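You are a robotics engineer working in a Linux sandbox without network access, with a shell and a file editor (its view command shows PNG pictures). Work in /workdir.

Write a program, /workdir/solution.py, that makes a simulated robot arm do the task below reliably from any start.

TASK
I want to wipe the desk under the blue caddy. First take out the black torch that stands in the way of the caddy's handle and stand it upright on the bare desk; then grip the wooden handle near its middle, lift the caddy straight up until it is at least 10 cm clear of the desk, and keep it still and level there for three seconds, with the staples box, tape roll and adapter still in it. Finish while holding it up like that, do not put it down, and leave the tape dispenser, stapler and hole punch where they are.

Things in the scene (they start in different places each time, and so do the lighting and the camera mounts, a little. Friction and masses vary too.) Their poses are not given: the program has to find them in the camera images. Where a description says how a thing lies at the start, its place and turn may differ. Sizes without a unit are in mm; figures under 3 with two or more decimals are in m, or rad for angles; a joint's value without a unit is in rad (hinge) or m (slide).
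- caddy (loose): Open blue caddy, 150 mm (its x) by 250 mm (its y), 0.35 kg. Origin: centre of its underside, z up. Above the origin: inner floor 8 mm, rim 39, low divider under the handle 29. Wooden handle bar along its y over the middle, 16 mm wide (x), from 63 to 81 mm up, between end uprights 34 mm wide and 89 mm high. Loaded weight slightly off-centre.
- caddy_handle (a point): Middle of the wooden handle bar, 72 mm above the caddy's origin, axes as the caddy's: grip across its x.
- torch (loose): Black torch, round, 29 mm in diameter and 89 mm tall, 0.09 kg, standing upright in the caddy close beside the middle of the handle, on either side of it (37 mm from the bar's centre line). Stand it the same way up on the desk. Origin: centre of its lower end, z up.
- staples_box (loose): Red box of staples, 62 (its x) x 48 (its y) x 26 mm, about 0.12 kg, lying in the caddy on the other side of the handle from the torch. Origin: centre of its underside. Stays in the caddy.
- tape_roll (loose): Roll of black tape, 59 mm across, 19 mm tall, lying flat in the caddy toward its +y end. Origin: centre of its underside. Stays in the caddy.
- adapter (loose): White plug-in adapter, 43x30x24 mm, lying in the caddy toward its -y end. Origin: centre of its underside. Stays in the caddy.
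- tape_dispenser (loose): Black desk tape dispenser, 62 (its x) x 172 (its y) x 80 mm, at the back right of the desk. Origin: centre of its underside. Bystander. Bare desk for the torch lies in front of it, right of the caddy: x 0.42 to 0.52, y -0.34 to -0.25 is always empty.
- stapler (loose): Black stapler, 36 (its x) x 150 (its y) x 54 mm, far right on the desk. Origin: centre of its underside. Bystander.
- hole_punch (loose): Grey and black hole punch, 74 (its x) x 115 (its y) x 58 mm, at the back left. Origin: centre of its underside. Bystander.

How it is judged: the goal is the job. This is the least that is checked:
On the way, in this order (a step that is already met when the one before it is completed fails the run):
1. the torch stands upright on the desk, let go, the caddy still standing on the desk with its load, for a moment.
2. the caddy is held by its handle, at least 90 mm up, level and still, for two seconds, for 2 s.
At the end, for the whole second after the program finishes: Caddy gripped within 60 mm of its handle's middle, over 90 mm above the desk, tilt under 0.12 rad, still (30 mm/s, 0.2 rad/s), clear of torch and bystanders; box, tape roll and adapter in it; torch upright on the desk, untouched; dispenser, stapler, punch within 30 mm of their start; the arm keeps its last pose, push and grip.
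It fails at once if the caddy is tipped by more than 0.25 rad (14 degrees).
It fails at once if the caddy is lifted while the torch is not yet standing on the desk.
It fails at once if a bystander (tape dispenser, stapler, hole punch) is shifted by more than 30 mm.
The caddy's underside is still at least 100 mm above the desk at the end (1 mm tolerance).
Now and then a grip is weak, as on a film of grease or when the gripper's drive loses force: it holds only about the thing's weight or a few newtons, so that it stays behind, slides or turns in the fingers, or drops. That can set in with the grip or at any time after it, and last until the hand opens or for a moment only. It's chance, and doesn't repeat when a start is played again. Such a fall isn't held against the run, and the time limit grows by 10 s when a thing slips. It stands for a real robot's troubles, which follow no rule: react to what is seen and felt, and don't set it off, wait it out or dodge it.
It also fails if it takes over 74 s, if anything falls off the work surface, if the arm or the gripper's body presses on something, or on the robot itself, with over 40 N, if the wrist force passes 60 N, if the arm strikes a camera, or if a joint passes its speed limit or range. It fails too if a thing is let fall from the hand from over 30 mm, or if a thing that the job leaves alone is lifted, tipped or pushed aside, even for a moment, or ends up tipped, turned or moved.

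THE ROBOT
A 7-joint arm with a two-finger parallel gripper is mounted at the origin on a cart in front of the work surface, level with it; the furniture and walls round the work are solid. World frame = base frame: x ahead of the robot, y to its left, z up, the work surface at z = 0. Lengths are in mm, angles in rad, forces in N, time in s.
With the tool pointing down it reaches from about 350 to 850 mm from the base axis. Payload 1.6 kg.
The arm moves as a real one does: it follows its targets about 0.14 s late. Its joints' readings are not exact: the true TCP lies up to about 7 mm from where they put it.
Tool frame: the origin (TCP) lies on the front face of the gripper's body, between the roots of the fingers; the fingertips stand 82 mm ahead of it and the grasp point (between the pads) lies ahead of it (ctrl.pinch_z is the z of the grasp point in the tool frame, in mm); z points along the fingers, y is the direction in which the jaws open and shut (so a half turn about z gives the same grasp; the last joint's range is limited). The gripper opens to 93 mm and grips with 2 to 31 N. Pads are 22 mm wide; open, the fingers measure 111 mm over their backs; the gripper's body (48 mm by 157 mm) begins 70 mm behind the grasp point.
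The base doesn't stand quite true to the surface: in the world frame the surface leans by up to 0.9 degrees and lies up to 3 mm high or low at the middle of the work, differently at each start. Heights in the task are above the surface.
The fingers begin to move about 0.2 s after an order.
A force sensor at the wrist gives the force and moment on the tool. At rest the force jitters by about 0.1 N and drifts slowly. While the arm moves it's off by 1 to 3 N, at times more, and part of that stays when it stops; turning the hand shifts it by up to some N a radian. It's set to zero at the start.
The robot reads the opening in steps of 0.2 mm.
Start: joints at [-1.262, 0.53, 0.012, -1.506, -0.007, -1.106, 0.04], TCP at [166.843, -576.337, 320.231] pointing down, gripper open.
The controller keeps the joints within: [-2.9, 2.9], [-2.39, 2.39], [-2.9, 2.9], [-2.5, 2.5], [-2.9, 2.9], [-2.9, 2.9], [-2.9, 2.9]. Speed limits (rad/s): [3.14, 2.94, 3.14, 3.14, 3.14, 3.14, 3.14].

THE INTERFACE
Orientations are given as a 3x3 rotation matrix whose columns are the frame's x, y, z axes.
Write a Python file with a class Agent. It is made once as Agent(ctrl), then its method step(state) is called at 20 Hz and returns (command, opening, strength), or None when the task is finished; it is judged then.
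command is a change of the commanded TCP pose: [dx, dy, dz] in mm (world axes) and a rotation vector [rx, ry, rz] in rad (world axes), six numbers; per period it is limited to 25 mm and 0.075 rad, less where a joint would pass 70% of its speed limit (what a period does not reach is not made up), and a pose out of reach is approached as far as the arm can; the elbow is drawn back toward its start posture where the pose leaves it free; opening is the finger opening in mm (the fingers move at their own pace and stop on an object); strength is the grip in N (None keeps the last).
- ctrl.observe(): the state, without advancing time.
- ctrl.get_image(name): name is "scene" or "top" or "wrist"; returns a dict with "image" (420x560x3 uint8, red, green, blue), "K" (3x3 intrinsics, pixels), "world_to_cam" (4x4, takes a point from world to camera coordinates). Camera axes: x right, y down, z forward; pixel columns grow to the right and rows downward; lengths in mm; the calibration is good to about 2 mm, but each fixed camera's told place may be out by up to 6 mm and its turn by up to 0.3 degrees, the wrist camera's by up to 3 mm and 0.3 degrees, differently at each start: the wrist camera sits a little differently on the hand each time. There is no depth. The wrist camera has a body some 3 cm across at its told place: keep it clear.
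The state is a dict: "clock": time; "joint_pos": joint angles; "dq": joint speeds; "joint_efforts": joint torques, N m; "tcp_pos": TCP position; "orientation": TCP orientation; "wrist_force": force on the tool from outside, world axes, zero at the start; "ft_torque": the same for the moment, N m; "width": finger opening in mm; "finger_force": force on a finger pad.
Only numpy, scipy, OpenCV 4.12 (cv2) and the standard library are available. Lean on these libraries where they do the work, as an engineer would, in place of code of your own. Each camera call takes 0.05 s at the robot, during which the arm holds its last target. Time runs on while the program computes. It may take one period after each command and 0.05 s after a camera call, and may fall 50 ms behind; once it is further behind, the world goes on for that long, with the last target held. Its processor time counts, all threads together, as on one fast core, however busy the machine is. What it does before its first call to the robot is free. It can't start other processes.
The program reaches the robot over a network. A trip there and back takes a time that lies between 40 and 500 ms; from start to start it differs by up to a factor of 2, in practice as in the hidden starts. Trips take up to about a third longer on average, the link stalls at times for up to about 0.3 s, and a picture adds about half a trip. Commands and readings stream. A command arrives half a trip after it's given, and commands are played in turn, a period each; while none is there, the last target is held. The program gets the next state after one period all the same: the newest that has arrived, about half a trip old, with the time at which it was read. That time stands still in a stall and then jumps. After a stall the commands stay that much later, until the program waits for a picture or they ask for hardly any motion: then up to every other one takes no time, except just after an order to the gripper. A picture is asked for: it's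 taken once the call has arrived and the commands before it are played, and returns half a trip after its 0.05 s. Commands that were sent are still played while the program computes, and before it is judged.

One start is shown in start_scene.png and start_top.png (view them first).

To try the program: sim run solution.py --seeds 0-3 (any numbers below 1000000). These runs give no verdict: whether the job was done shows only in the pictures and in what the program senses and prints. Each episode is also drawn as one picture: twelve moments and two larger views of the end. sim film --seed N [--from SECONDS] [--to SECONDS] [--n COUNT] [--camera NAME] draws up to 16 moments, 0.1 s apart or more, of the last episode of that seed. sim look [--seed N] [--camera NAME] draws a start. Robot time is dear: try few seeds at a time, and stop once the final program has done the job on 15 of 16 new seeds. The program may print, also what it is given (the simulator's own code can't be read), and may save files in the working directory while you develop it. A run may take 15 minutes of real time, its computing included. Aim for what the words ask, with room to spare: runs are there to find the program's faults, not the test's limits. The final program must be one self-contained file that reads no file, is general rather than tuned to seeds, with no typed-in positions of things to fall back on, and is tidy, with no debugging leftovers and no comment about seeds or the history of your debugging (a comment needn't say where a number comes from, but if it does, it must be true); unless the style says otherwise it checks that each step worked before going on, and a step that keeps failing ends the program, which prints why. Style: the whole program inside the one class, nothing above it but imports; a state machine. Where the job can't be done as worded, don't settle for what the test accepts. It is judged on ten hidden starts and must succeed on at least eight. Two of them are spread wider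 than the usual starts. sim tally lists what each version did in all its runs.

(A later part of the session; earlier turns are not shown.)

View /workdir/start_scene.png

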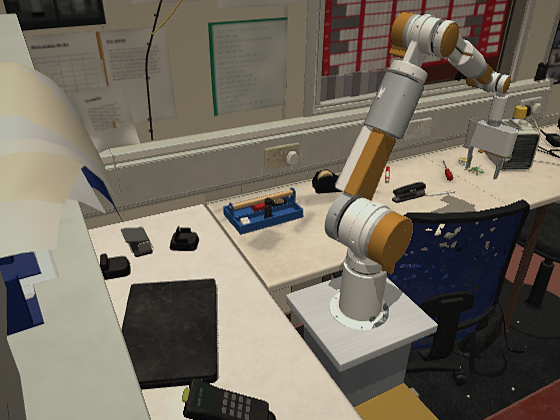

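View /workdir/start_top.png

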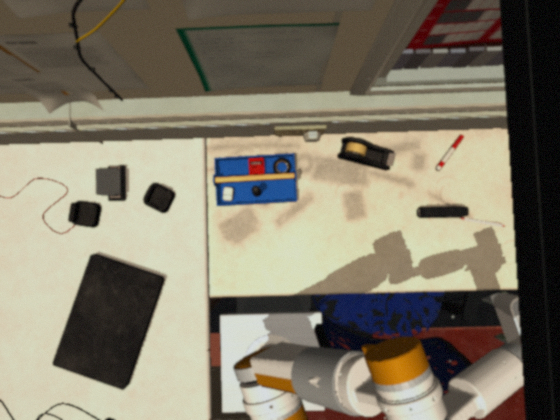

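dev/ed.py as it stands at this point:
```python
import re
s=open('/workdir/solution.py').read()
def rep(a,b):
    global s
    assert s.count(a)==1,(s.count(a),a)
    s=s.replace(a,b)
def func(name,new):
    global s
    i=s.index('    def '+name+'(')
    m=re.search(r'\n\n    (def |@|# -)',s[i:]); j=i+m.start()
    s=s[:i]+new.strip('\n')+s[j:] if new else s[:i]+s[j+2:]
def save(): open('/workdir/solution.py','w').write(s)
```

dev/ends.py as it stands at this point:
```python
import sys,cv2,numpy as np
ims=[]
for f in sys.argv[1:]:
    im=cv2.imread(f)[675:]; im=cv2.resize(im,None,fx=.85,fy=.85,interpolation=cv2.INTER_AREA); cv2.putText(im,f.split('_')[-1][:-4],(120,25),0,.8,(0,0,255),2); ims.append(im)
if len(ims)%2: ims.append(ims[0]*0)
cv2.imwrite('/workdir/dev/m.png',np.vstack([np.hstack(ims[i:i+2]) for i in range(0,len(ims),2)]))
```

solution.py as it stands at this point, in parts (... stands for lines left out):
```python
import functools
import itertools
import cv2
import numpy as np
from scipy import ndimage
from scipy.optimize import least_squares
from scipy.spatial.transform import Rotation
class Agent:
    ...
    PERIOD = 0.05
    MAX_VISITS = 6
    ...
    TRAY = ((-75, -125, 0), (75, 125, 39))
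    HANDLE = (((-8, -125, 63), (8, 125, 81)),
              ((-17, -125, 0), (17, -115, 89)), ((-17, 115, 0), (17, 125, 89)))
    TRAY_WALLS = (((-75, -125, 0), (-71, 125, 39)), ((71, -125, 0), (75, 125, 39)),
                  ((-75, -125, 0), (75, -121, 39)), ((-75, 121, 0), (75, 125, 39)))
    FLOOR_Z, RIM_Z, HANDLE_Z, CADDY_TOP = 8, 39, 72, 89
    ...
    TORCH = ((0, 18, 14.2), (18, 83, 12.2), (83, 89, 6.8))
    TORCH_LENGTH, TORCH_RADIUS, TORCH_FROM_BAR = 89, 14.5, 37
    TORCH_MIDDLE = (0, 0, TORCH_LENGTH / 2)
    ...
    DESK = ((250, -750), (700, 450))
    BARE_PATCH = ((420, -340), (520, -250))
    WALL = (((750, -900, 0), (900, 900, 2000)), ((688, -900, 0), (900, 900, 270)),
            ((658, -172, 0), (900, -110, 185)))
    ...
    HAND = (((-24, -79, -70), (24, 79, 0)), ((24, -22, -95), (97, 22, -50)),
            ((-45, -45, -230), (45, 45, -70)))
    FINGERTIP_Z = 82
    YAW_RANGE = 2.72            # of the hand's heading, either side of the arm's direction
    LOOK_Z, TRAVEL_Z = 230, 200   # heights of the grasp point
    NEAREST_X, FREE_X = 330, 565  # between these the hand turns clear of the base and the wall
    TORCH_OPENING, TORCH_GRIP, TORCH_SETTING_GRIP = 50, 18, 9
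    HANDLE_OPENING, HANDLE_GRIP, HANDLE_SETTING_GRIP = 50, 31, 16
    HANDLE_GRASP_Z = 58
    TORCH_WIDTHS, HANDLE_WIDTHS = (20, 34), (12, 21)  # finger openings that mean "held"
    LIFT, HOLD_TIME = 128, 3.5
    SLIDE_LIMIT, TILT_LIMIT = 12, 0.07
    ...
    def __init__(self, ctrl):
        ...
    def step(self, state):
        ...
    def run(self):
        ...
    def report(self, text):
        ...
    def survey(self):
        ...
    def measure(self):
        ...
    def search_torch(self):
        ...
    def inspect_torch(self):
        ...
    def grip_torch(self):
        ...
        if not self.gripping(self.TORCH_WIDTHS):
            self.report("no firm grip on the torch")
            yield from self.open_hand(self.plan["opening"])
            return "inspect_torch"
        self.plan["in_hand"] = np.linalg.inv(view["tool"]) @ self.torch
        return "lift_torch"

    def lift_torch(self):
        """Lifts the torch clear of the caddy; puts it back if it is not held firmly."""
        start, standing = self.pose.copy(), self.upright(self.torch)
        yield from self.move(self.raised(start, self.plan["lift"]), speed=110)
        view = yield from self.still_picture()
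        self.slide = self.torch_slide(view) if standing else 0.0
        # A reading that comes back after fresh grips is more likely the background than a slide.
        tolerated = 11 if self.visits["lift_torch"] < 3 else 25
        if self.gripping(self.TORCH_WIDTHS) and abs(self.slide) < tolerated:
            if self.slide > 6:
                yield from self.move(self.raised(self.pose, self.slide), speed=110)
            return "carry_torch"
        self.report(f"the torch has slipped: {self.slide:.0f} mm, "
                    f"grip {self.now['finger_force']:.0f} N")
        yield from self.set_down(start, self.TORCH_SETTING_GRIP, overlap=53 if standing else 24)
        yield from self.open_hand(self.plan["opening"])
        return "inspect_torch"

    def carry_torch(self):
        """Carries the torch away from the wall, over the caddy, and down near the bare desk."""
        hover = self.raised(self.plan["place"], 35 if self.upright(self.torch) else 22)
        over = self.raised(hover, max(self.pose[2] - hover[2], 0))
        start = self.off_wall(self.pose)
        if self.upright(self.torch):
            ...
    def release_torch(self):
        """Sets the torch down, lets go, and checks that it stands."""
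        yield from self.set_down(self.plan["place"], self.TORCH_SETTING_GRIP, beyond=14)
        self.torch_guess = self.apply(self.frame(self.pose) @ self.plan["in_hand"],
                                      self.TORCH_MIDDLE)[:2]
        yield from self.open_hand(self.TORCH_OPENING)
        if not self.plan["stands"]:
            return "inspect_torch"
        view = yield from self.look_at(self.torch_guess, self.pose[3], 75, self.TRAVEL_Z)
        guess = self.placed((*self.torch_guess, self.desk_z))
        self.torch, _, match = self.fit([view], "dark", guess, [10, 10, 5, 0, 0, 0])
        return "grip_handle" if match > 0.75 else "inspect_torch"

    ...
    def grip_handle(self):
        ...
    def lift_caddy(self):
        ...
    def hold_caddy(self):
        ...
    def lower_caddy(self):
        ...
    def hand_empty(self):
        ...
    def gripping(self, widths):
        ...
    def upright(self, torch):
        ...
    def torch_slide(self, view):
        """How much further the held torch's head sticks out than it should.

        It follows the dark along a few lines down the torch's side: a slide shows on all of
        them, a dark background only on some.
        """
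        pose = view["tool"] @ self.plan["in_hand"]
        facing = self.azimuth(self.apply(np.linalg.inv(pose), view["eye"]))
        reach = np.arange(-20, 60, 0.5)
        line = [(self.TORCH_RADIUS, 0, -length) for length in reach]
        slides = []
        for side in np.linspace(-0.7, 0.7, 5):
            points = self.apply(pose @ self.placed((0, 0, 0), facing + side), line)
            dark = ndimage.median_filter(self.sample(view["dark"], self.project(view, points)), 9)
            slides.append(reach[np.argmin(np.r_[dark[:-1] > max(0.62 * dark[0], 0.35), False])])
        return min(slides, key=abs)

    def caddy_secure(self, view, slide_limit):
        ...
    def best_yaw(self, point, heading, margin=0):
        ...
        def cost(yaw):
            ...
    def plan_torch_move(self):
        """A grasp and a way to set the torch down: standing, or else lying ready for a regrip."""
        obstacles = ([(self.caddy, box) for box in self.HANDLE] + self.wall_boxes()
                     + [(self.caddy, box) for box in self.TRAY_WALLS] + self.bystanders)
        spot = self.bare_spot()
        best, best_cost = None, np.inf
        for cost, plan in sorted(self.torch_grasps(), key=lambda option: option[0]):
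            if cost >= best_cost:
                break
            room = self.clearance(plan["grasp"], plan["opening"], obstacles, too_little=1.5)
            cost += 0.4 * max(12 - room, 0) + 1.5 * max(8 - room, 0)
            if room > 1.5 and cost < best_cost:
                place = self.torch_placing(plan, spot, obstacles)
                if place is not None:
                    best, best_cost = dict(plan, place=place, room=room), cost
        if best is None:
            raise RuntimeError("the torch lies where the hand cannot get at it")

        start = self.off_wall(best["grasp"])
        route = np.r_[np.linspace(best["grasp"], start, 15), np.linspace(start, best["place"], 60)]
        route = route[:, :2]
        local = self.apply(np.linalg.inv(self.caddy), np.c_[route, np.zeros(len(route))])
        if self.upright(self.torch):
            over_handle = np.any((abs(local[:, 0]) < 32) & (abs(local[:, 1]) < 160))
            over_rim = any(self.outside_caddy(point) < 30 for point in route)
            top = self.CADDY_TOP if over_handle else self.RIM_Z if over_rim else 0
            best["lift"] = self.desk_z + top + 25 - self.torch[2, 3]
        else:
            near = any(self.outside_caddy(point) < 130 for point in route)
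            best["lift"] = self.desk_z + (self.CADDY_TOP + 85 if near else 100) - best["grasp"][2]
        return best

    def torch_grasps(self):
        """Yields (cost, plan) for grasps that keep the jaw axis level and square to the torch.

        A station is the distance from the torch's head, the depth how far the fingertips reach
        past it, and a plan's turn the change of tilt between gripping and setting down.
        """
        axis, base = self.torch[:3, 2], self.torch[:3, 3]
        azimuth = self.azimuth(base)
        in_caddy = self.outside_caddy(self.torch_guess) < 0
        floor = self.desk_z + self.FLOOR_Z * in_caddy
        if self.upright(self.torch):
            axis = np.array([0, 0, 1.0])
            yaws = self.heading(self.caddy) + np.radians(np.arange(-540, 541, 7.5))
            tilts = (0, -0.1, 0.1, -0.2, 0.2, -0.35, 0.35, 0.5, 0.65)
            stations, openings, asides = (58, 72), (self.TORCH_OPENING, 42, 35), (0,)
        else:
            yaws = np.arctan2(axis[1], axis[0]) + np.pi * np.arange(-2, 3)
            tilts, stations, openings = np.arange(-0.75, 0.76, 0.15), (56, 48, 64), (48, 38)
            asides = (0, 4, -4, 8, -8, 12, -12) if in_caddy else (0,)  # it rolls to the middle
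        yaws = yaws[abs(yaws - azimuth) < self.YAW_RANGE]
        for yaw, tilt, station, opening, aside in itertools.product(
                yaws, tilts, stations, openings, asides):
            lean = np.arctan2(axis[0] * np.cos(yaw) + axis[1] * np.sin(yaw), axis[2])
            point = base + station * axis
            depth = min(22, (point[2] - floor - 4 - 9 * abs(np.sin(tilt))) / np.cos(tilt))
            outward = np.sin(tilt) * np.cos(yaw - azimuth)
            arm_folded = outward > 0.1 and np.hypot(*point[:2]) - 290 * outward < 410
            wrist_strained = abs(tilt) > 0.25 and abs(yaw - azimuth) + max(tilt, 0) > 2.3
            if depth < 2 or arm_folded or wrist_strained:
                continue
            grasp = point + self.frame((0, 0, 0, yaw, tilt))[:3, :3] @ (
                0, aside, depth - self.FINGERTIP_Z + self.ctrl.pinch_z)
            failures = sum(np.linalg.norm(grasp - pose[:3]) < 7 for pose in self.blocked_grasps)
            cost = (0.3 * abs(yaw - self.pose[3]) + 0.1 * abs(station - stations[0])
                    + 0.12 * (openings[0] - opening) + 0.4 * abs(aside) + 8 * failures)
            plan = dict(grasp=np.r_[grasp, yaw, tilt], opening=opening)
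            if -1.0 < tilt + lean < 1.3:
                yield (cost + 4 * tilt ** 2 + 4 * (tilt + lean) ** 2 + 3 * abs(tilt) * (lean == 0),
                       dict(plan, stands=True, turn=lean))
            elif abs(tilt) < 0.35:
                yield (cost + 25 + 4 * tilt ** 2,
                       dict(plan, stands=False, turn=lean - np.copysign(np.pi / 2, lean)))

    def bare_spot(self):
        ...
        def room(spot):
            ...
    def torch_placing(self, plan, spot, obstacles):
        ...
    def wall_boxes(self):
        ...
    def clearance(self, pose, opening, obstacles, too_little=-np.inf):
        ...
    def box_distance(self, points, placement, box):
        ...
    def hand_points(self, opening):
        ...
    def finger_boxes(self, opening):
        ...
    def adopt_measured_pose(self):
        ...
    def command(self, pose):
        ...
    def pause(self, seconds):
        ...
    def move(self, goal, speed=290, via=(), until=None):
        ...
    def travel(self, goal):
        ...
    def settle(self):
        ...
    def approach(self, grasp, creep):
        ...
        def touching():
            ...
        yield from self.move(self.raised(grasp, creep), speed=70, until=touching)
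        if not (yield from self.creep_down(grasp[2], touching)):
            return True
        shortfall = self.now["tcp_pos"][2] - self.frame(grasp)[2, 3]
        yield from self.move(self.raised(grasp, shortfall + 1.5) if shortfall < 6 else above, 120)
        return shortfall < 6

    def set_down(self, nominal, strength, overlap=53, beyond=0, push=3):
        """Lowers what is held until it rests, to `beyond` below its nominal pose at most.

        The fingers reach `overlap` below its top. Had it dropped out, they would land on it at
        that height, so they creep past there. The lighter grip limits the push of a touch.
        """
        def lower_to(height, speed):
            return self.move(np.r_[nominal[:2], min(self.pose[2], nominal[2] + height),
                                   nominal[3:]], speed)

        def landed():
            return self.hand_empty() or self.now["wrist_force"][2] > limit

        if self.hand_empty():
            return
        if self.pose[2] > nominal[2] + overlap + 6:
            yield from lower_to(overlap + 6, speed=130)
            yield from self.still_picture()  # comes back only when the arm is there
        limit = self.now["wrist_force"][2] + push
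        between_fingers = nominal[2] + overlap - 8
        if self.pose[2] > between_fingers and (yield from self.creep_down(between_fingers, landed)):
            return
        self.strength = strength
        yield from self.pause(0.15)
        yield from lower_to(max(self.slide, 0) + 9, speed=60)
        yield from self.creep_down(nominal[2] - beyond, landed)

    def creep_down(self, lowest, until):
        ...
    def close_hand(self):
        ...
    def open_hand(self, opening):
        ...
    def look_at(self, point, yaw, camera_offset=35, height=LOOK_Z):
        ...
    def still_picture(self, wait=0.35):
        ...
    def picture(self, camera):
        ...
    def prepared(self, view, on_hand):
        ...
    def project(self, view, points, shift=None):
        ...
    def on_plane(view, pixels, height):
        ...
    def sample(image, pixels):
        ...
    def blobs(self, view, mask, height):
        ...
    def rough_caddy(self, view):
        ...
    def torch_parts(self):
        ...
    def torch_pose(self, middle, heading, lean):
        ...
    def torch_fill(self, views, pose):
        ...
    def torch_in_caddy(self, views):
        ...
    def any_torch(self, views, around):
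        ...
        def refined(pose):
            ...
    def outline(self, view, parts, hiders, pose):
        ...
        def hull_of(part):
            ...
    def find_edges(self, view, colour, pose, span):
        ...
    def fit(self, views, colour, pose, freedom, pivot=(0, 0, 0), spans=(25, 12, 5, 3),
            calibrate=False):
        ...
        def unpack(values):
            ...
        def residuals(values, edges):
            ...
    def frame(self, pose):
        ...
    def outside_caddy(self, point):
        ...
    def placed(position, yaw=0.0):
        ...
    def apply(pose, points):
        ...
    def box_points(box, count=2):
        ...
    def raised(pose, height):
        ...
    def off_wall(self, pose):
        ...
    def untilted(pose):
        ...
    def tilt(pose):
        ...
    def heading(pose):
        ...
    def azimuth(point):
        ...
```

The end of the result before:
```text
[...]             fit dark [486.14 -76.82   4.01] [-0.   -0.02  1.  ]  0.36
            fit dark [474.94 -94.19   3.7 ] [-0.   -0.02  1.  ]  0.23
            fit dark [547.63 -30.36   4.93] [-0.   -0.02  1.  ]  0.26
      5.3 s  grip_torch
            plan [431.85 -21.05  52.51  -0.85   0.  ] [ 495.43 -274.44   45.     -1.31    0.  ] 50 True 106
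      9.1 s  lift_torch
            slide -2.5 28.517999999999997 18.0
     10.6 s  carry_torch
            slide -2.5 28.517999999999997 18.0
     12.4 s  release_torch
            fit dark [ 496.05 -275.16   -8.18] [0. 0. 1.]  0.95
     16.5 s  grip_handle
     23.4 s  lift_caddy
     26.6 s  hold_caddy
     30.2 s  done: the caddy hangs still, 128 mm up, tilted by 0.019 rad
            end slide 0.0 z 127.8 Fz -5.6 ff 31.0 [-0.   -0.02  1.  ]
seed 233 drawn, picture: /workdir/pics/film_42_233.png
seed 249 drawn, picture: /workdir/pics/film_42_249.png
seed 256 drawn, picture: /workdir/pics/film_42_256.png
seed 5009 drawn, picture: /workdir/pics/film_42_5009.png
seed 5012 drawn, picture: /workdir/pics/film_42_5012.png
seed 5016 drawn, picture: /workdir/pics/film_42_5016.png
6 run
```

```bash
cd /workdir/dev; python3 - <<'E'
from ed import *
rep('''            over_handle = np.any((abs(local[:, 0]) < 32) & (abs(local[:, 1]) < 160))
''','''            over_handle = min(self.box_distance(route, self.caddy, box) for box in self.HANDLE) < 23
''')
rep('''        route = route[:, :2]
        local = self.apply(np.linalg.inv(self.caddy), np.c_[route, np.zeros(len(route))])
''','''        route = route[:, :3] * (1, 1, 0)
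        from_caddy = min(self.outside_caddy(point[:2]) for point in route)
''')
rep('''            over_rim = any(self.outside_caddy(point) < 30 for point in route)
            top = self.CADDY_TOP if over_handle else self.RIM_Z if over_rim else 0
''','''            top = self.CADDY_TOP if over_handle else self.RIM_Z if from_caddy < 30 else 0
''')
rep('''            near = any(self.outside_caddy(point) < 130 for point in route)
            best["lift"] = self.desk_z + (self.CADDY_TOP + 85 if near else 100) - best["grasp"][2]
''','''            height = self.CADDY_TOP + 85 if from_caddy < 130 else 100
            best["lift"] = self.desk_z + height - best["grasp"][2]
''')
rep('''            plan = dict(grasp=np.r_[grasp, yaw, tilt], opening=opening)
''','''            overlap = depth + max((self.TORCH_LENGTH - station) * axis[2], self.TORCH_RADIUS)
            plan = dict(grasp=np.r_[grasp, yaw, tilt], opening=opening, overlap=overlap)
''')
rep('self.TORCH_SETTING_GRIP, overlap=53 if standing else 24)','self.TORCH_SETTING_GRIP, self.plan["overlap"])')
rep('''self.TORCH_SETTING_GRIP, beyond=14)''','''self.TORCH_SETTING_GRIP, self.plan["overlap"],
                                 beyond=14)''')
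rep('strength, overlap=53, beyond','strength, overlap, beyond')
rep('''        yield from self.set_down(self.plan["place"], self.TORCH_SETTING_GRIP, self.plan["overlap"],
                                 beyond=14)''','''        yield from self.set_down(self.plan["place"], self.TORCH_SETTING_GRIP,
                                 self.plan["overlap"], beyond=14)''')
save()
E
awk 'length>100{print FILENAME":"FNR": "length}' ../solution.py
cat > lean.py <<'E'

Logged=Agent
class Agent(Logged):
    def torch_grasps(s):
        for c,p in super().torch_grasps():
            if p['grasp'][4]>=0.5 and p['opening']==35 and abs(np.cos(p['grasp'][3]-s.heading(s.caddy)))<.1: yield c,p
E
cd ..; cat solution.py dev/wrap.py dev/lean.py > dev/td.py; sim run dev/td.py --seeds 249 | grep -v "fit dark"; sim film --seed 249 --from 8 --to 22 --n 12 --camera wrist
```

```text
seed 249: stopped at 74.00 s: out of time (74.0 s, 1.69 s of it while the program computed)
  peaks (forces smoothed over 0.04 s; joint_speed as a share of its limit): {'wrist_N': 5.55, 'joint_speed': 0.49}
  printed:
    tag 16215427
      0.1 s  survey
      0.3 s  measure
            fit blue [498.36 160.7   -4.68] [ 0.01 -0.    1.  ] [4.33 1.64] 0.99
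      5.9 s  grip_torch
            plan [593.68 180.31  65.95  -0.25   0.5 ] [ 443.61 -279.39   58.37   -1.9     0.5 ] 35 True 106
     11.5 s  lift_torch
            slide 59.5 28.517999999999997 18.0
     13.0 s  the torch has slipped: 60 mm, grip 18 N
     18.0 s  inspect_torch
            any (array([588.9 , 181.37,   3.32]), array([0., 0., 1.])) [np.float64(0.48), np.float64(0.48), np.float64(0.48), np.float64(0.55), np.float64(0.91)]
     21.8 s  grip_torch
            plan [593.64 180.15  66.37  -0.25   0.5 ] [ 443.4  -279.62   58.37   -1.9     0.5 ] 35 True 106
     26.6 s  lift_torch
            slide 59.5 28.517999999999997 18.0
     28.2 s  the torch has slipped: 60 mm, grip 18 N
     33.1 s  inspect_torch
            any (array([588.65, 181.33,   3.32]), array([0., 0., 1.])) [np.float64(0.47), np.float64(0.41), np.float64(0.48), np.float64(0.55), np.float64(0.91)]
     37.1 s  grip_torch
            plan [593.39 180.11  66.37  -0.25   0.5 ] [ 443.4  -279.62   58.37   -1.9     0.5 ] 35 True 106
     42.0 s  lift_torch
            slide 59.5 28.517999999999997 18.0
     43.5 s  the torch has slipped: 60 mm, grip 18 N
     48.5 s  inspect_torch
            any (array([588.42, 181.25,   3.32]), array([0., 0., 1.])) [np.float64(0.47), np.float64(0.46), np.float64(0.47), np.float64(0.55), np.float64(0.91)]
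     52.3 s  grip_torch
            plan [593.15 180.03  66.37  -0.25   0.5 ] [ 443.4  -279.62   58.37   -1.9     0.5 ] 35 True 106
     57.2 s  lift_torch
            slide 59.5 28.517999999999997 18.0
     58.7 s  the torch has slipped: 60 mm, grip 18 N
     63.7 s  inspect_torch
            any (array([588.17, 181.21,   3.32]), array([0., 0., 1.])) [np.float64(0.48), np.float64(0.47), np.float64(0.48), np.float64(0.55), np.float64(0.91)]
     67.5 s  grip_torch
            plan [592.9  179.99  66.37  -0.25   0.5 ] [ 443.4  -279.62   58.37   -1.9     0.5 ] 35 True 106
     72.4 s  lift_torch
            slide 59.5 28.517999999999997 18.0
     73.9 s  the torch has slipped: 60 mm, grip 18 N
seed 249 drawn, picture: /workdir/pics/film_43_249.png
1 run
picture: /workdir/pics/part_0_249.png
```

View /workdir/pics/part_0_249.png

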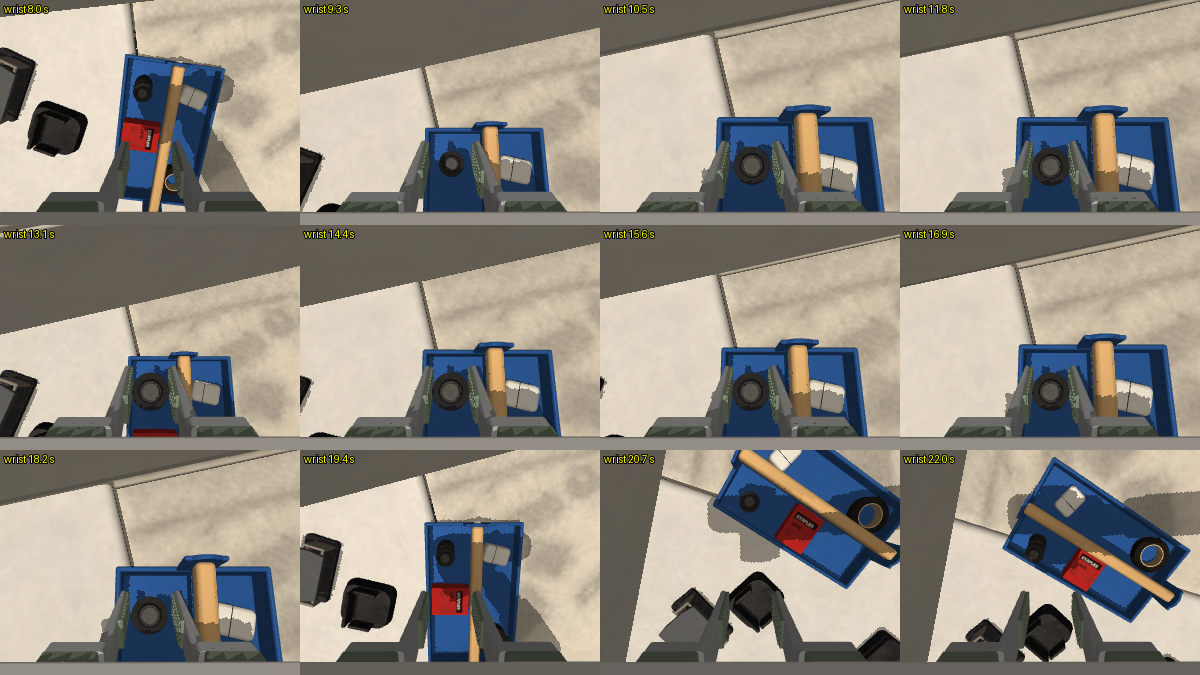

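```bash
cd /workdir/dev; python3 - <<'E'
from ed import *
rep('''        them, a dark background only on some.
''','''        them, a dark background only on some. Seen end-on the head is hidden, and this gives 0.
''')
rep('''        facing = self.azimuth(self.apply(np.linalg.inv(pose), view["eye"]))
''','''        eye = self.apply(np.linalg.inv(pose), view["eye"])
        if np.hypot(*eye[:2]) < 55:
            return 0.0
''')
rep('facing + side','self.azimuth(eye) + side')
func('lift_torch','''
    def lift_torch(self):
        """Lifts the torch clear of the caddy; puts it back if it is not held firmly."""
        start = self.pose.copy()
        yield from self.move(self.raised(start, self.plan["lift"]), speed=110)
        view = yield from self.still_picture()
        self.slide = self.torch_slide(view) if self.upright(self.torch) else 0.0
        # A slide that persists through fresh grips is allowed for by lifting higher.
        slid = abs(self.slide) > 11 and self.visits["lift_torch"] < 3
        if self.gripping(self.TORCH_WIDTHS) and not slid:
            if self.slide > 6:
                yield from self.move(self.raised(self.pose, self.slide), speed=110)
            return "carry_torch"
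        self.report(f"the torch has slipped: {self.slide:.0f} mm, "
                    f"grip {self.now['finger_force']:.0f} N")
        yield from self.set_down(start, self.TORCH_SETTING_GRIP, self.plan["overlap"])
        yield from self.open_hand(self.plan["opening"])
        return "inspect_torch"
''')
save()
E
cd ..; cat solution.py dev/wrap.py dev/lean.py > dev/td.py; sim run dev/td.py --seeds 249 | grep -v "fit "; (cat solution.py dev/wrap.py dev/drop.py; echo "DROP_AT=5") > dev/td.py; sim run dev/td.py --seeds 238 | grep -v "fit "
```

```text
seed 249: ran (34.23 s, 0.21 s of it while the program computed)
  peaks (forces smoothed over 0.04 s; joint_speed as a share of its limit): {'wrist_N': 16.87, 'joint_speed': 0.44}
  printed:
    tag 16317525
      0.1 s  survey
      0.3 s  measure
      5.9 s  grip_torch
            plan [593.68 180.31  65.95  -0.25   0.5 ] [ 443.61 -279.39   58.37   -1.9     0.5 ] 35 True 106
     11.2 s  lift_torch
            slide 0.0 28.517999999999997 18.0
     12.7 s  carry_torch
            slide 0.0 28.517999999999997 18.0
     15.6 s  release_torch
     20.4 s  grip_handle
     26.0 s  lift_caddy
     29.1 s  hold_caddy
     32.8 s  done: the caddy hangs still, 128 mm up, tilted by 0.007 rad
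            end slide 0.0 z 128.4 Fz -5.8 ff 31.0 [ 0.   -0.01  1.  ]
seed 249 drawn, picture: /workdir/pics/film_44_249.png
1 run
seed 238: ran (50.43 s, 0.42 s of it while the program computed)
  peaks (forces smoothed over 0.04 s; joint_speed as a share of its limit): {'wrist_N': 14.61, 'joint_speed': 0.44}
  printed:
    tag 16365334
      0.1 s  survey
      0.2 s  measure
      5.6 s  grip_torch
            plan [546.96 153.31  54.43   0.36   0.  ] [ 470.2  -274.64   45.8    -0.53    0.  ] 50 True 105
     10.0 s  lift_torch
            slide -4.5 28.517999999999997 18.0
     11.5 s  carry_torch
            slide -20.0 0.388 0.0
     14.0 s  the torch has dropped
     14.0 s  search_torch
     17.1 s  inspect_torch
            any (array([ 494.24, -186.65,   12.5 ]), array([ 0.11, -0.99,  0.  ])) [np.float64(0.89), np.float64(0.69), np.float64(0.56), np.float64(0.38), np.float64(0.7)]
     20.3 s  grip_torch
            plan [ 500.91 -245.23   16.82   -1.46   -0.6 ] [ 471.31 -270.88   56.96   -1.88    0.97] 48 True 81
     26.4 s  lift_torch
     27.6 s  carry_torch
            slide -2.5 28.517999999999997 18.0
     30.6 s  release_torch
     37.6 s  grip_handle
     42.4 s  lift_caddy
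     45.4 s  hold_caddy
     49.1 s  done: the caddy hangs still, 128 mm up, tilted by 0.008 rad
            end slide 0.3 z 127.8 Fz -4.5 ff 31.0 [ 0.01 -0.01  1.  ]
seed 238 drawn, picture: /workdir/pics/film_45_238.png
1 run
```

```bash
cd /workdir; awk 'length>100' solution.py; for r in 7001-7004 7005-7008; do sim run solution.py --seeds $r; done | grep -vE "drawn|printed|  (survey|measure|carry_torch|release_torch|lift_torch|lift_caddy)$"; python3 dev/ends.py pics/film_*_700[1-8].png
```

View /workdir/dev/m.png

```text
seed 7001: ran (30.89 s, 0.25 s of it while the program computed)
  peaks (forces smoothed over 0.04 s; joint_speed as a share of its limit): {'wrist_N': 17.68, 'joint_speed': 0.62}
      6.0 s  grip_torch
     17.8 s  grip_handle
     25.9 s  hold_caddy
     29.6 s  done: the caddy hangs still, 126 mm up, tilted by 0.009 rad
seed 7002: ran (29.83 s, 0.24 s of it while the program computed)
  peaks (forces smoothed over 0.04 s; joint_speed as a share of its limit): {'wrist_N': 16.98, 'joint_speed': 0.6}
      5.9 s  grip_torch
     16.9 s  grip_handle
     25.0 s  hold_caddy
     28.5 s  done: the caddy hangs still, 129 mm up, tilted by 0.008 rad
seed 7003: ran (29.38 s, 0.19 s of it while the program computed)
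  peaks (forces smoothed over 0.04 s; joint_speed as a share of its limit): {'wrist_N': 19.89, 'joint_speed': 0.66}
      6.1 s  grip_torch
     16.6 s  grip_handle
     24.4 s  hold_caddy
     28.1 s  done: the caddy hangs still, 128 mm up, tilted by 0.016 rad
seed 7004: ran (28.58 s, 0.34 s of it while the program computed)
  peaks (forces smoothed over 0.04 s; joint_speed as a share of its limit): {'wrist_N': 19.08, 'joint_speed': 0.42}
      5.1 s  grip_torch
     14.9 s  grip_handle
     23.7 s  hold_caddy
     27.3 s  done: the caddy hangs still, 128 mm up, tilted by 0.009 rad
4 run
seed 7005: ran (31.56 s, 0.6 s of it while the program computed)
  peaks (forces smoothed over 0.04 s; joint_speed as a share of its limit): {'wrist_N': 18.4, 'joint_speed': 0.4}
      5.3 s  grip_torch
     17.0 s  grip_handle
     26.5 s  hold_caddy
     30.2 s  done: the caddy hangs still, 128 mm up, tilted by 0.017 rad
seed 7006: ran (31.32 s, 0.35 s of it while the program computed)
  peaks (forces smoothed over 0.04 s; joint_speed as a share of its limit): {'wrist_N': 19.99, 'joint_speed': 0.56}
      6.5 s  grip_torch
     17.8 s  grip_handle
     26.4 s  hold_caddy
     30.0 s  done: the caddy hangs still, 128 mm up, tilted by 0.014 rad
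seed 7007: ran (30.15 s, 0.21 s of it while the program computed)
  peaks (forces smoothed over 0.04 s; joint_speed as a share of its limit): {'wrist_N': 19.29, 'joint_speed': 0.54}
      5.8 s  grip_torch
     16.5 s  grip_handle
     25.3 s  hold_caddy
     28.8 s  done: the caddy hangs still, 129 mm up, tilted by 0.009 rad
seed 7008: ran (30.16 s, 0.23 s of it while the program computed)
  peaks (forces smoothed over 0.04 s; joint_speed as a share of its limit): {'wrist_N': 19.08, 'joint_speed': 0.4}
      5.5 s  grip_torch
     15.7 s  grip_handle
     25.3 s  hold_caddy
     28.8 s  done: the caddy hangs still, 128 mm up, tilted by 0.006 rad
4 run
```

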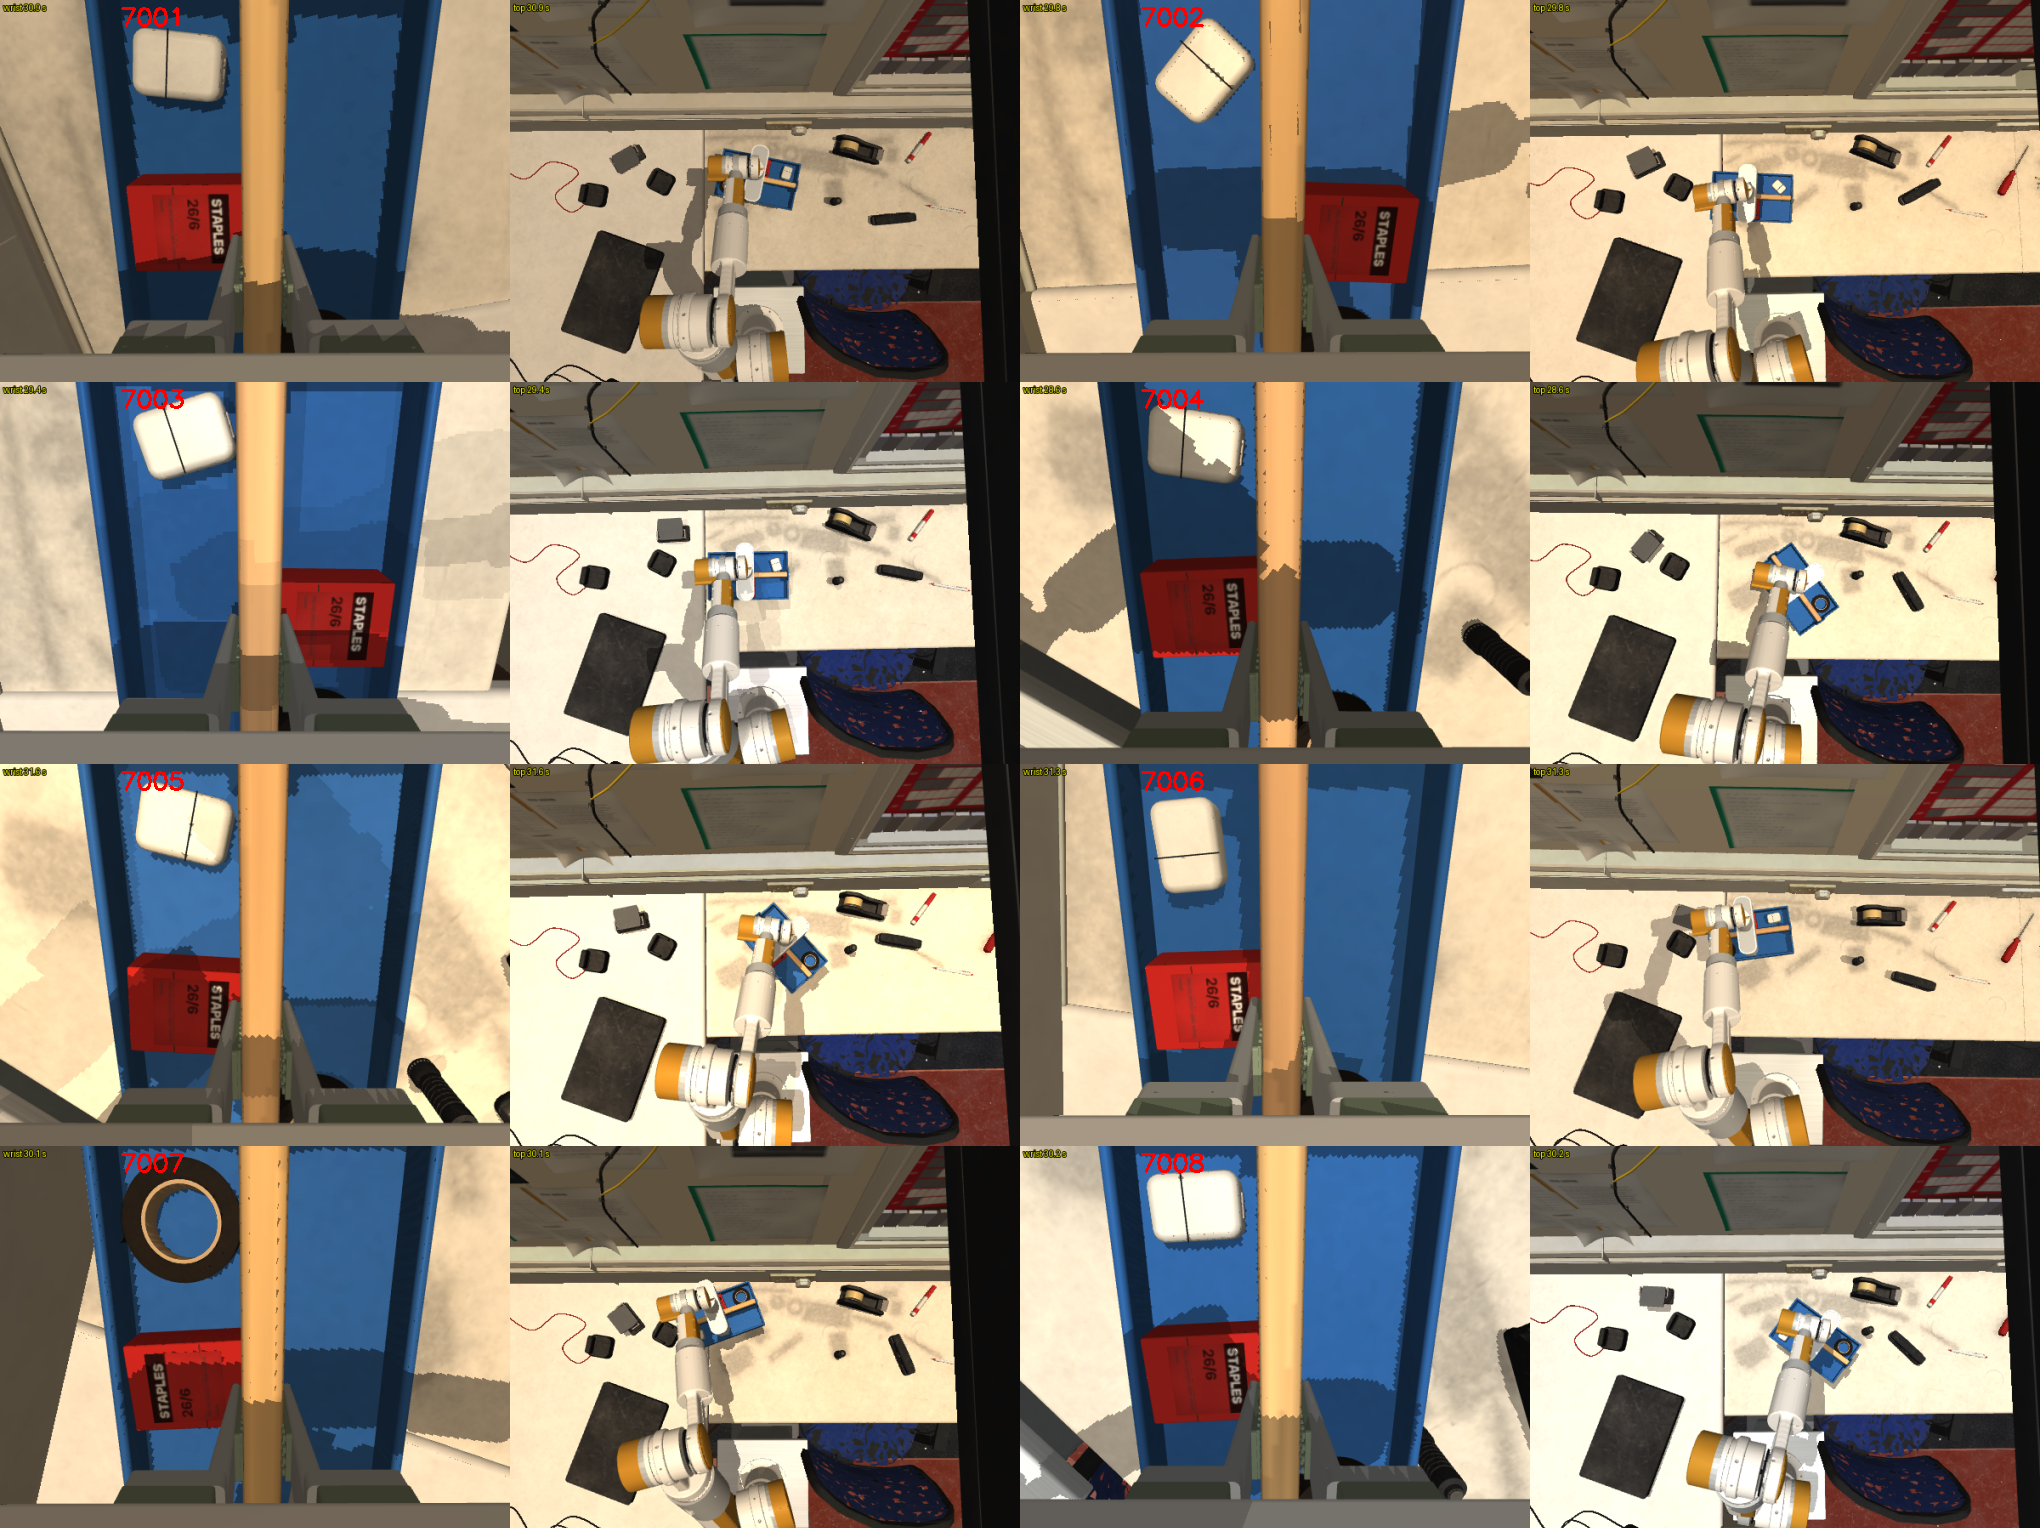

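```bash
cd /workdir; for r in 7009-7012 7013-7016; do sim run solution.py --seeds $r; done | grep -vE "drawn|printed|  (survey|measure|carry_torch|release_torch|lift_torch|lift_caddy)$"; python3 dev/ends.py pics/film_*_7009.png pics/film_*_701?.png; sim tally | tail -7
```

View /workdir/dev/m.png

```text
seed 7009: ran (29.75 s, 0.17 s of it while the program computed)
  peaks (forces smoothed over 0.04 s; joint_speed as a share of its limit): {'wrist_N': 19.23, 'joint_speed': 0.4}
      5.5 s  grip_torch
     15.9 s  grip_handle
     24.8 s  hold_caddy
     28.4 s  done: the caddy hangs still, 128 mm up, tilted by 0.021 rad
seed 7010: ran (29.67 s, 0.22 s of it while the program computed)
  peaks (forces smoothed over 0.04 s; joint_speed as a share of its limit): {'wrist_N': 20.91, 'joint_speed': 0.57}
      5.2 s  grip_torch
     16.2 s  grip_handle
     24.7 s  hold_caddy
     28.3 s  done: the caddy hangs still, 128 mm up, tilted by 0.018 rad
seed 7011: ran (30.38 s, 0.31 s of it while the program computed)
  peaks (forces smoothed over 0.04 s; joint_speed as a share of its limit): {'wrist_N': 17.49, 'joint_speed': 0.6}
      6.0 s  grip_torch
     17.4 s  grip_handle
     25.4 s  hold_caddy
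     29.1 s  done: the caddy hangs still, 128 mm up, tilted by 0.009 rad
seed 7012: ran (31.24 s, 0.35 s of it while the program computed)
  peaks (forces smoothed over 0.04 s; joint_speed as a share of its limit): {'wrist_N': 17.91, 'joint_speed': 0.46}
      5.9 s  grip_torch
     18.2 s  grip_handle
     26.4 s  hold_caddy
     29.9 s  done: the caddy hangs still, 129 mm up, tilted by 0.017 rad
4 run
seed 7013: ran (29.16 s, 0.23 s of it while the program computed)
  peaks (forces smoothed over 0.04 s; joint_speed as a share of its limit): {'wrist_N': 19.04, 'joint_speed': 0.41}
      5.3 s  grip_torch
     15.2 s  grip_handle
     24.3 s  hold_caddy
     27.8 s  done: the caddy hangs still, 128 mm up, tilted by 0.015 rad
seed 7014: ran (33.6 s, 0.29 s of it while the program computed)
  peaks (forces smoothed over 0.04 s; joint_speed as a share of its limit): {'wrist_N': 17.97, 'joint_speed': 0.41}
      5.9 s  grip_torch
     16.9 s  grip_handle
     26.4 s  hold_caddy
     28.7 s  the caddy has slid by 5 mm
     32.3 s  done: the caddy hangs still, 123 mm up, tilted by 0.010 rad
seed 7015: ran (31.43 s, 0.31 s of it while the program computed)
  peaks (forces smoothed over 0.04 s; joint_speed as a share of its limit): {'wrist_N': 19.39, 'joint_speed': 0.4}
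      5.9 s  grip_torch
     16.9 s  grip_handle
     26.5 s  hold_caddy
     30.1 s  done: the caddy hangs still, 128 mm up, tilted by 0.004 rad
seed 7016: ran (29.05 s, 0.15 s of it while the program computed)
  peaks (forces smoothed over 0.04 s; joint_speed as a share of its limit): {'wrist_N': 19.49, 'joint_speed': 0.66}
      6.0 s  grip_torch
     16.2 s  grip_handle
     24.1 s  hold_caddy
     27.7 s  done: the caddy hangs still, 129 mm up, tilted by 0.015 rad
4 run
version 10, solution.py: 16 runs, on seeds 5001-5016; peak wrist force 20 N, highest fall 0 mm, largest shift of a thing to be left alone 0 mm
version 11, dev/td.py: 1 runs, on seeds 7; peak wrist force 18 N, highest fall 2 mm, largest shift of a thing to be left alone 0 mm
version 12, dev/t.py: 6 runs, on seeds 233,249,256,5009,5012,5016; peak wrist force 19 N, highest fall 0 mm, largest shift of a thing to be left alone 0 mm
version 13, dev/td.py: 1 runs, on seeds 249; peak wrist force 6 N, highest fall 0 mm, largest shift of a thing to be left alone 0 mm
version 14, dev/td.py: 1 runs, on seeds 249; peak wrist force 17 N, highest fall 0 mm, largest shift of a thing to be left alone 0 mm
version 15, dev/td.py: 1 runs, on seeds 238; peak wrist force 15 N, highest fall 86 mm, largest shift of a thing to be left alone 0 mm
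version 16, solution.py as it stands: 16 runs, on seeds 7001-7016; peak wrist force 21 N, highest fall 1 mm, largest shift of a thing to be left alone 0 mm
```

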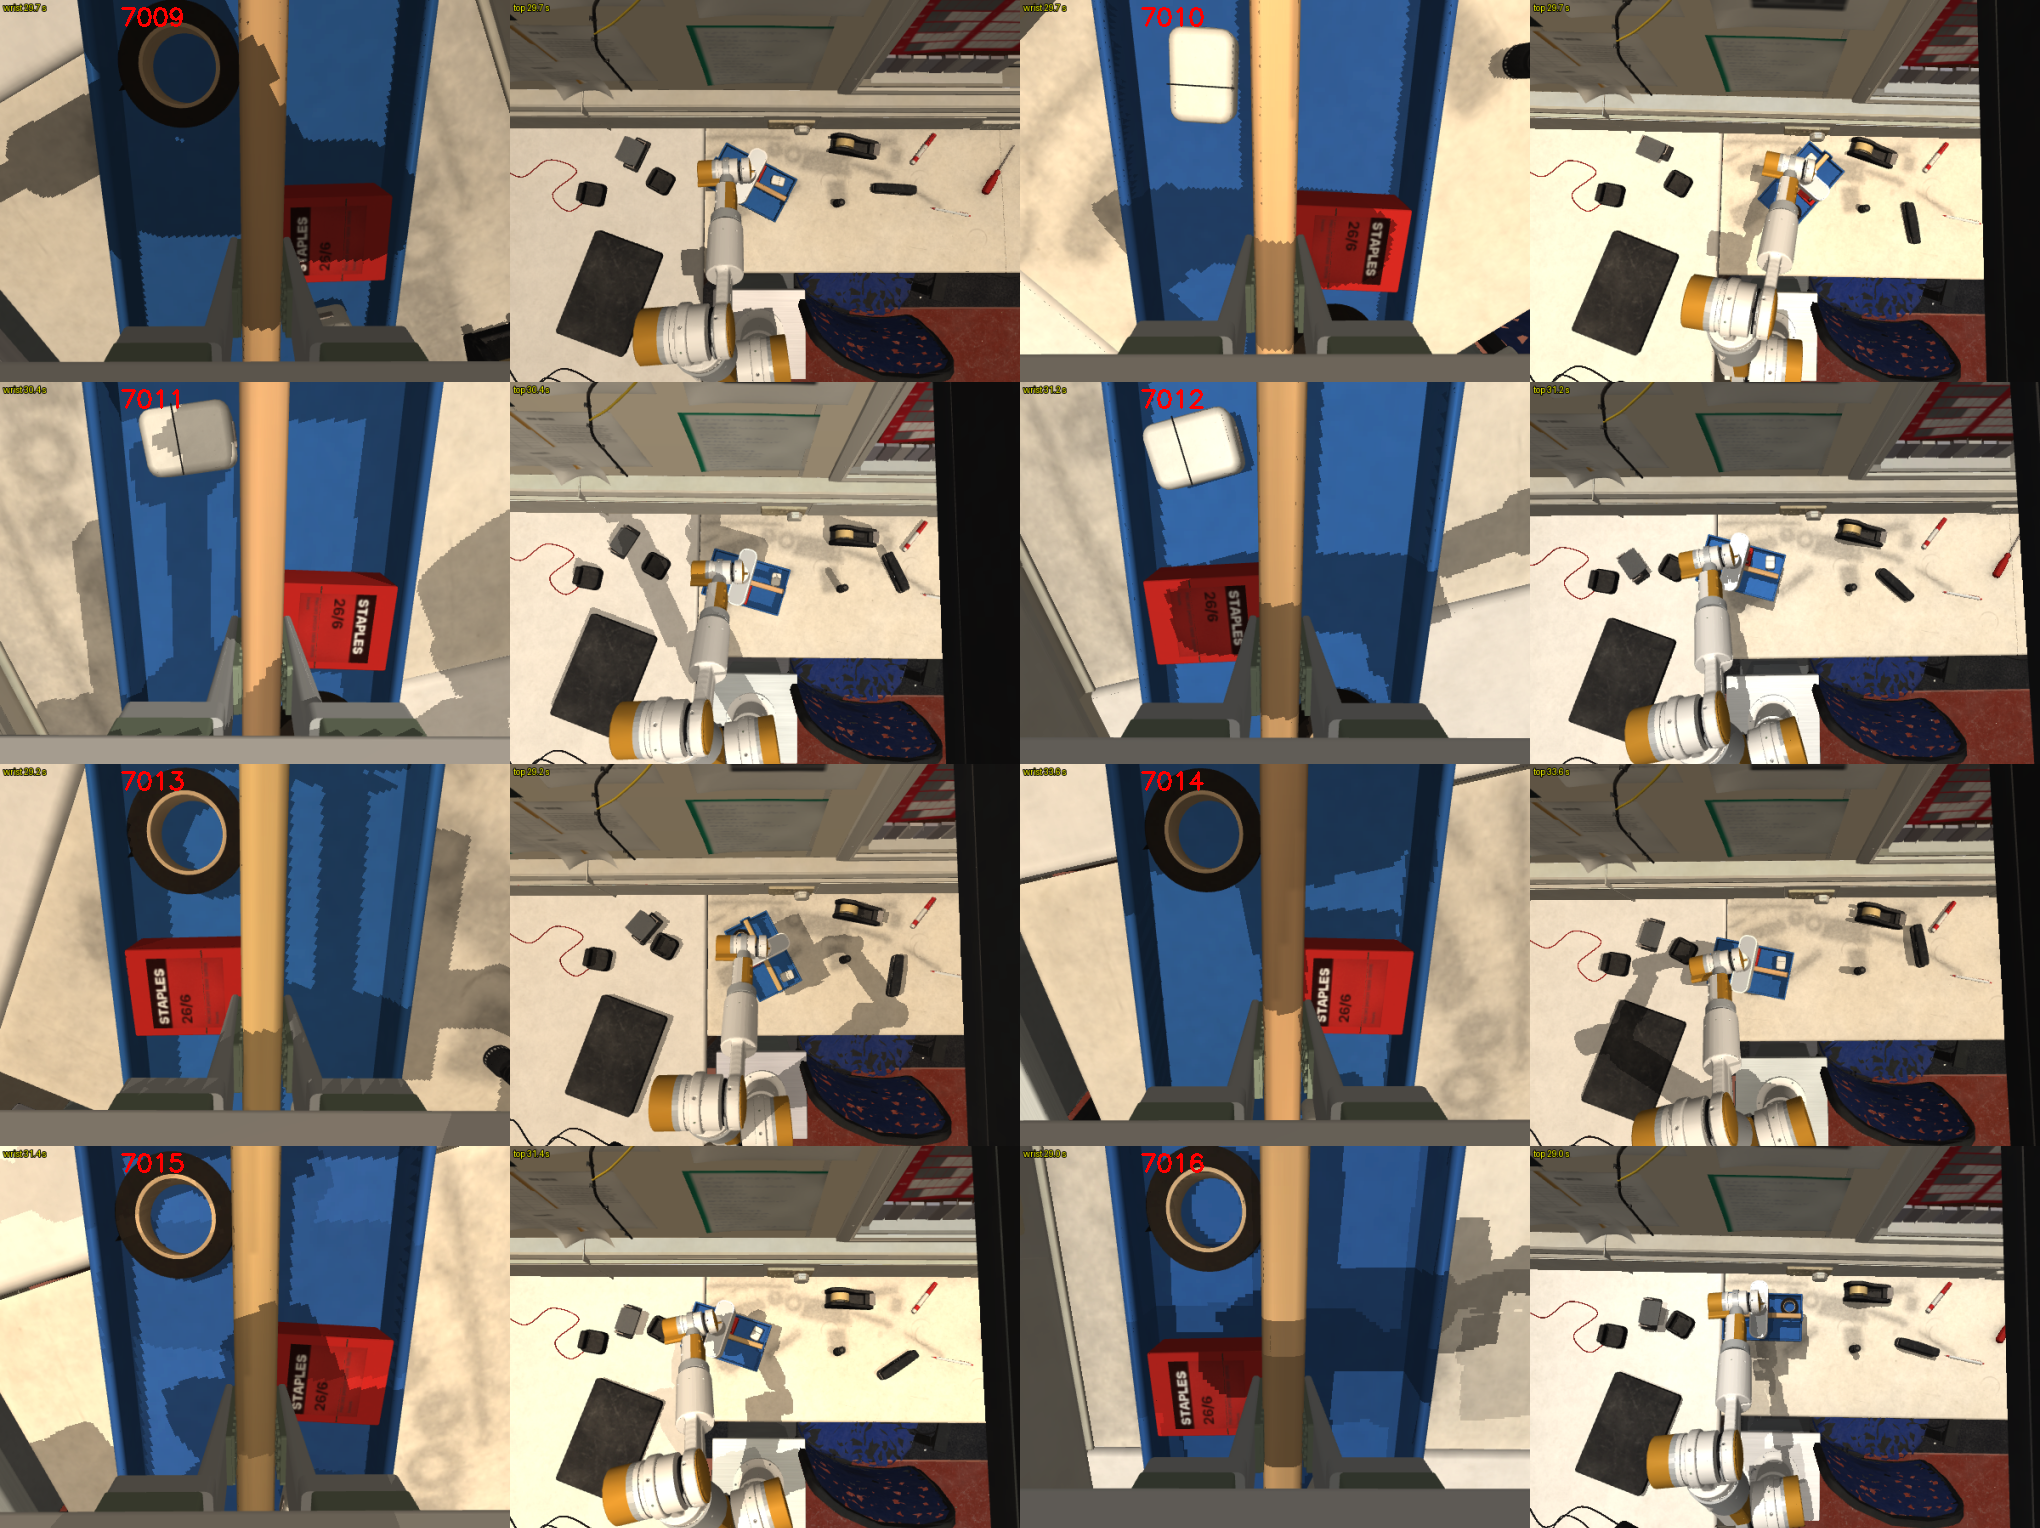

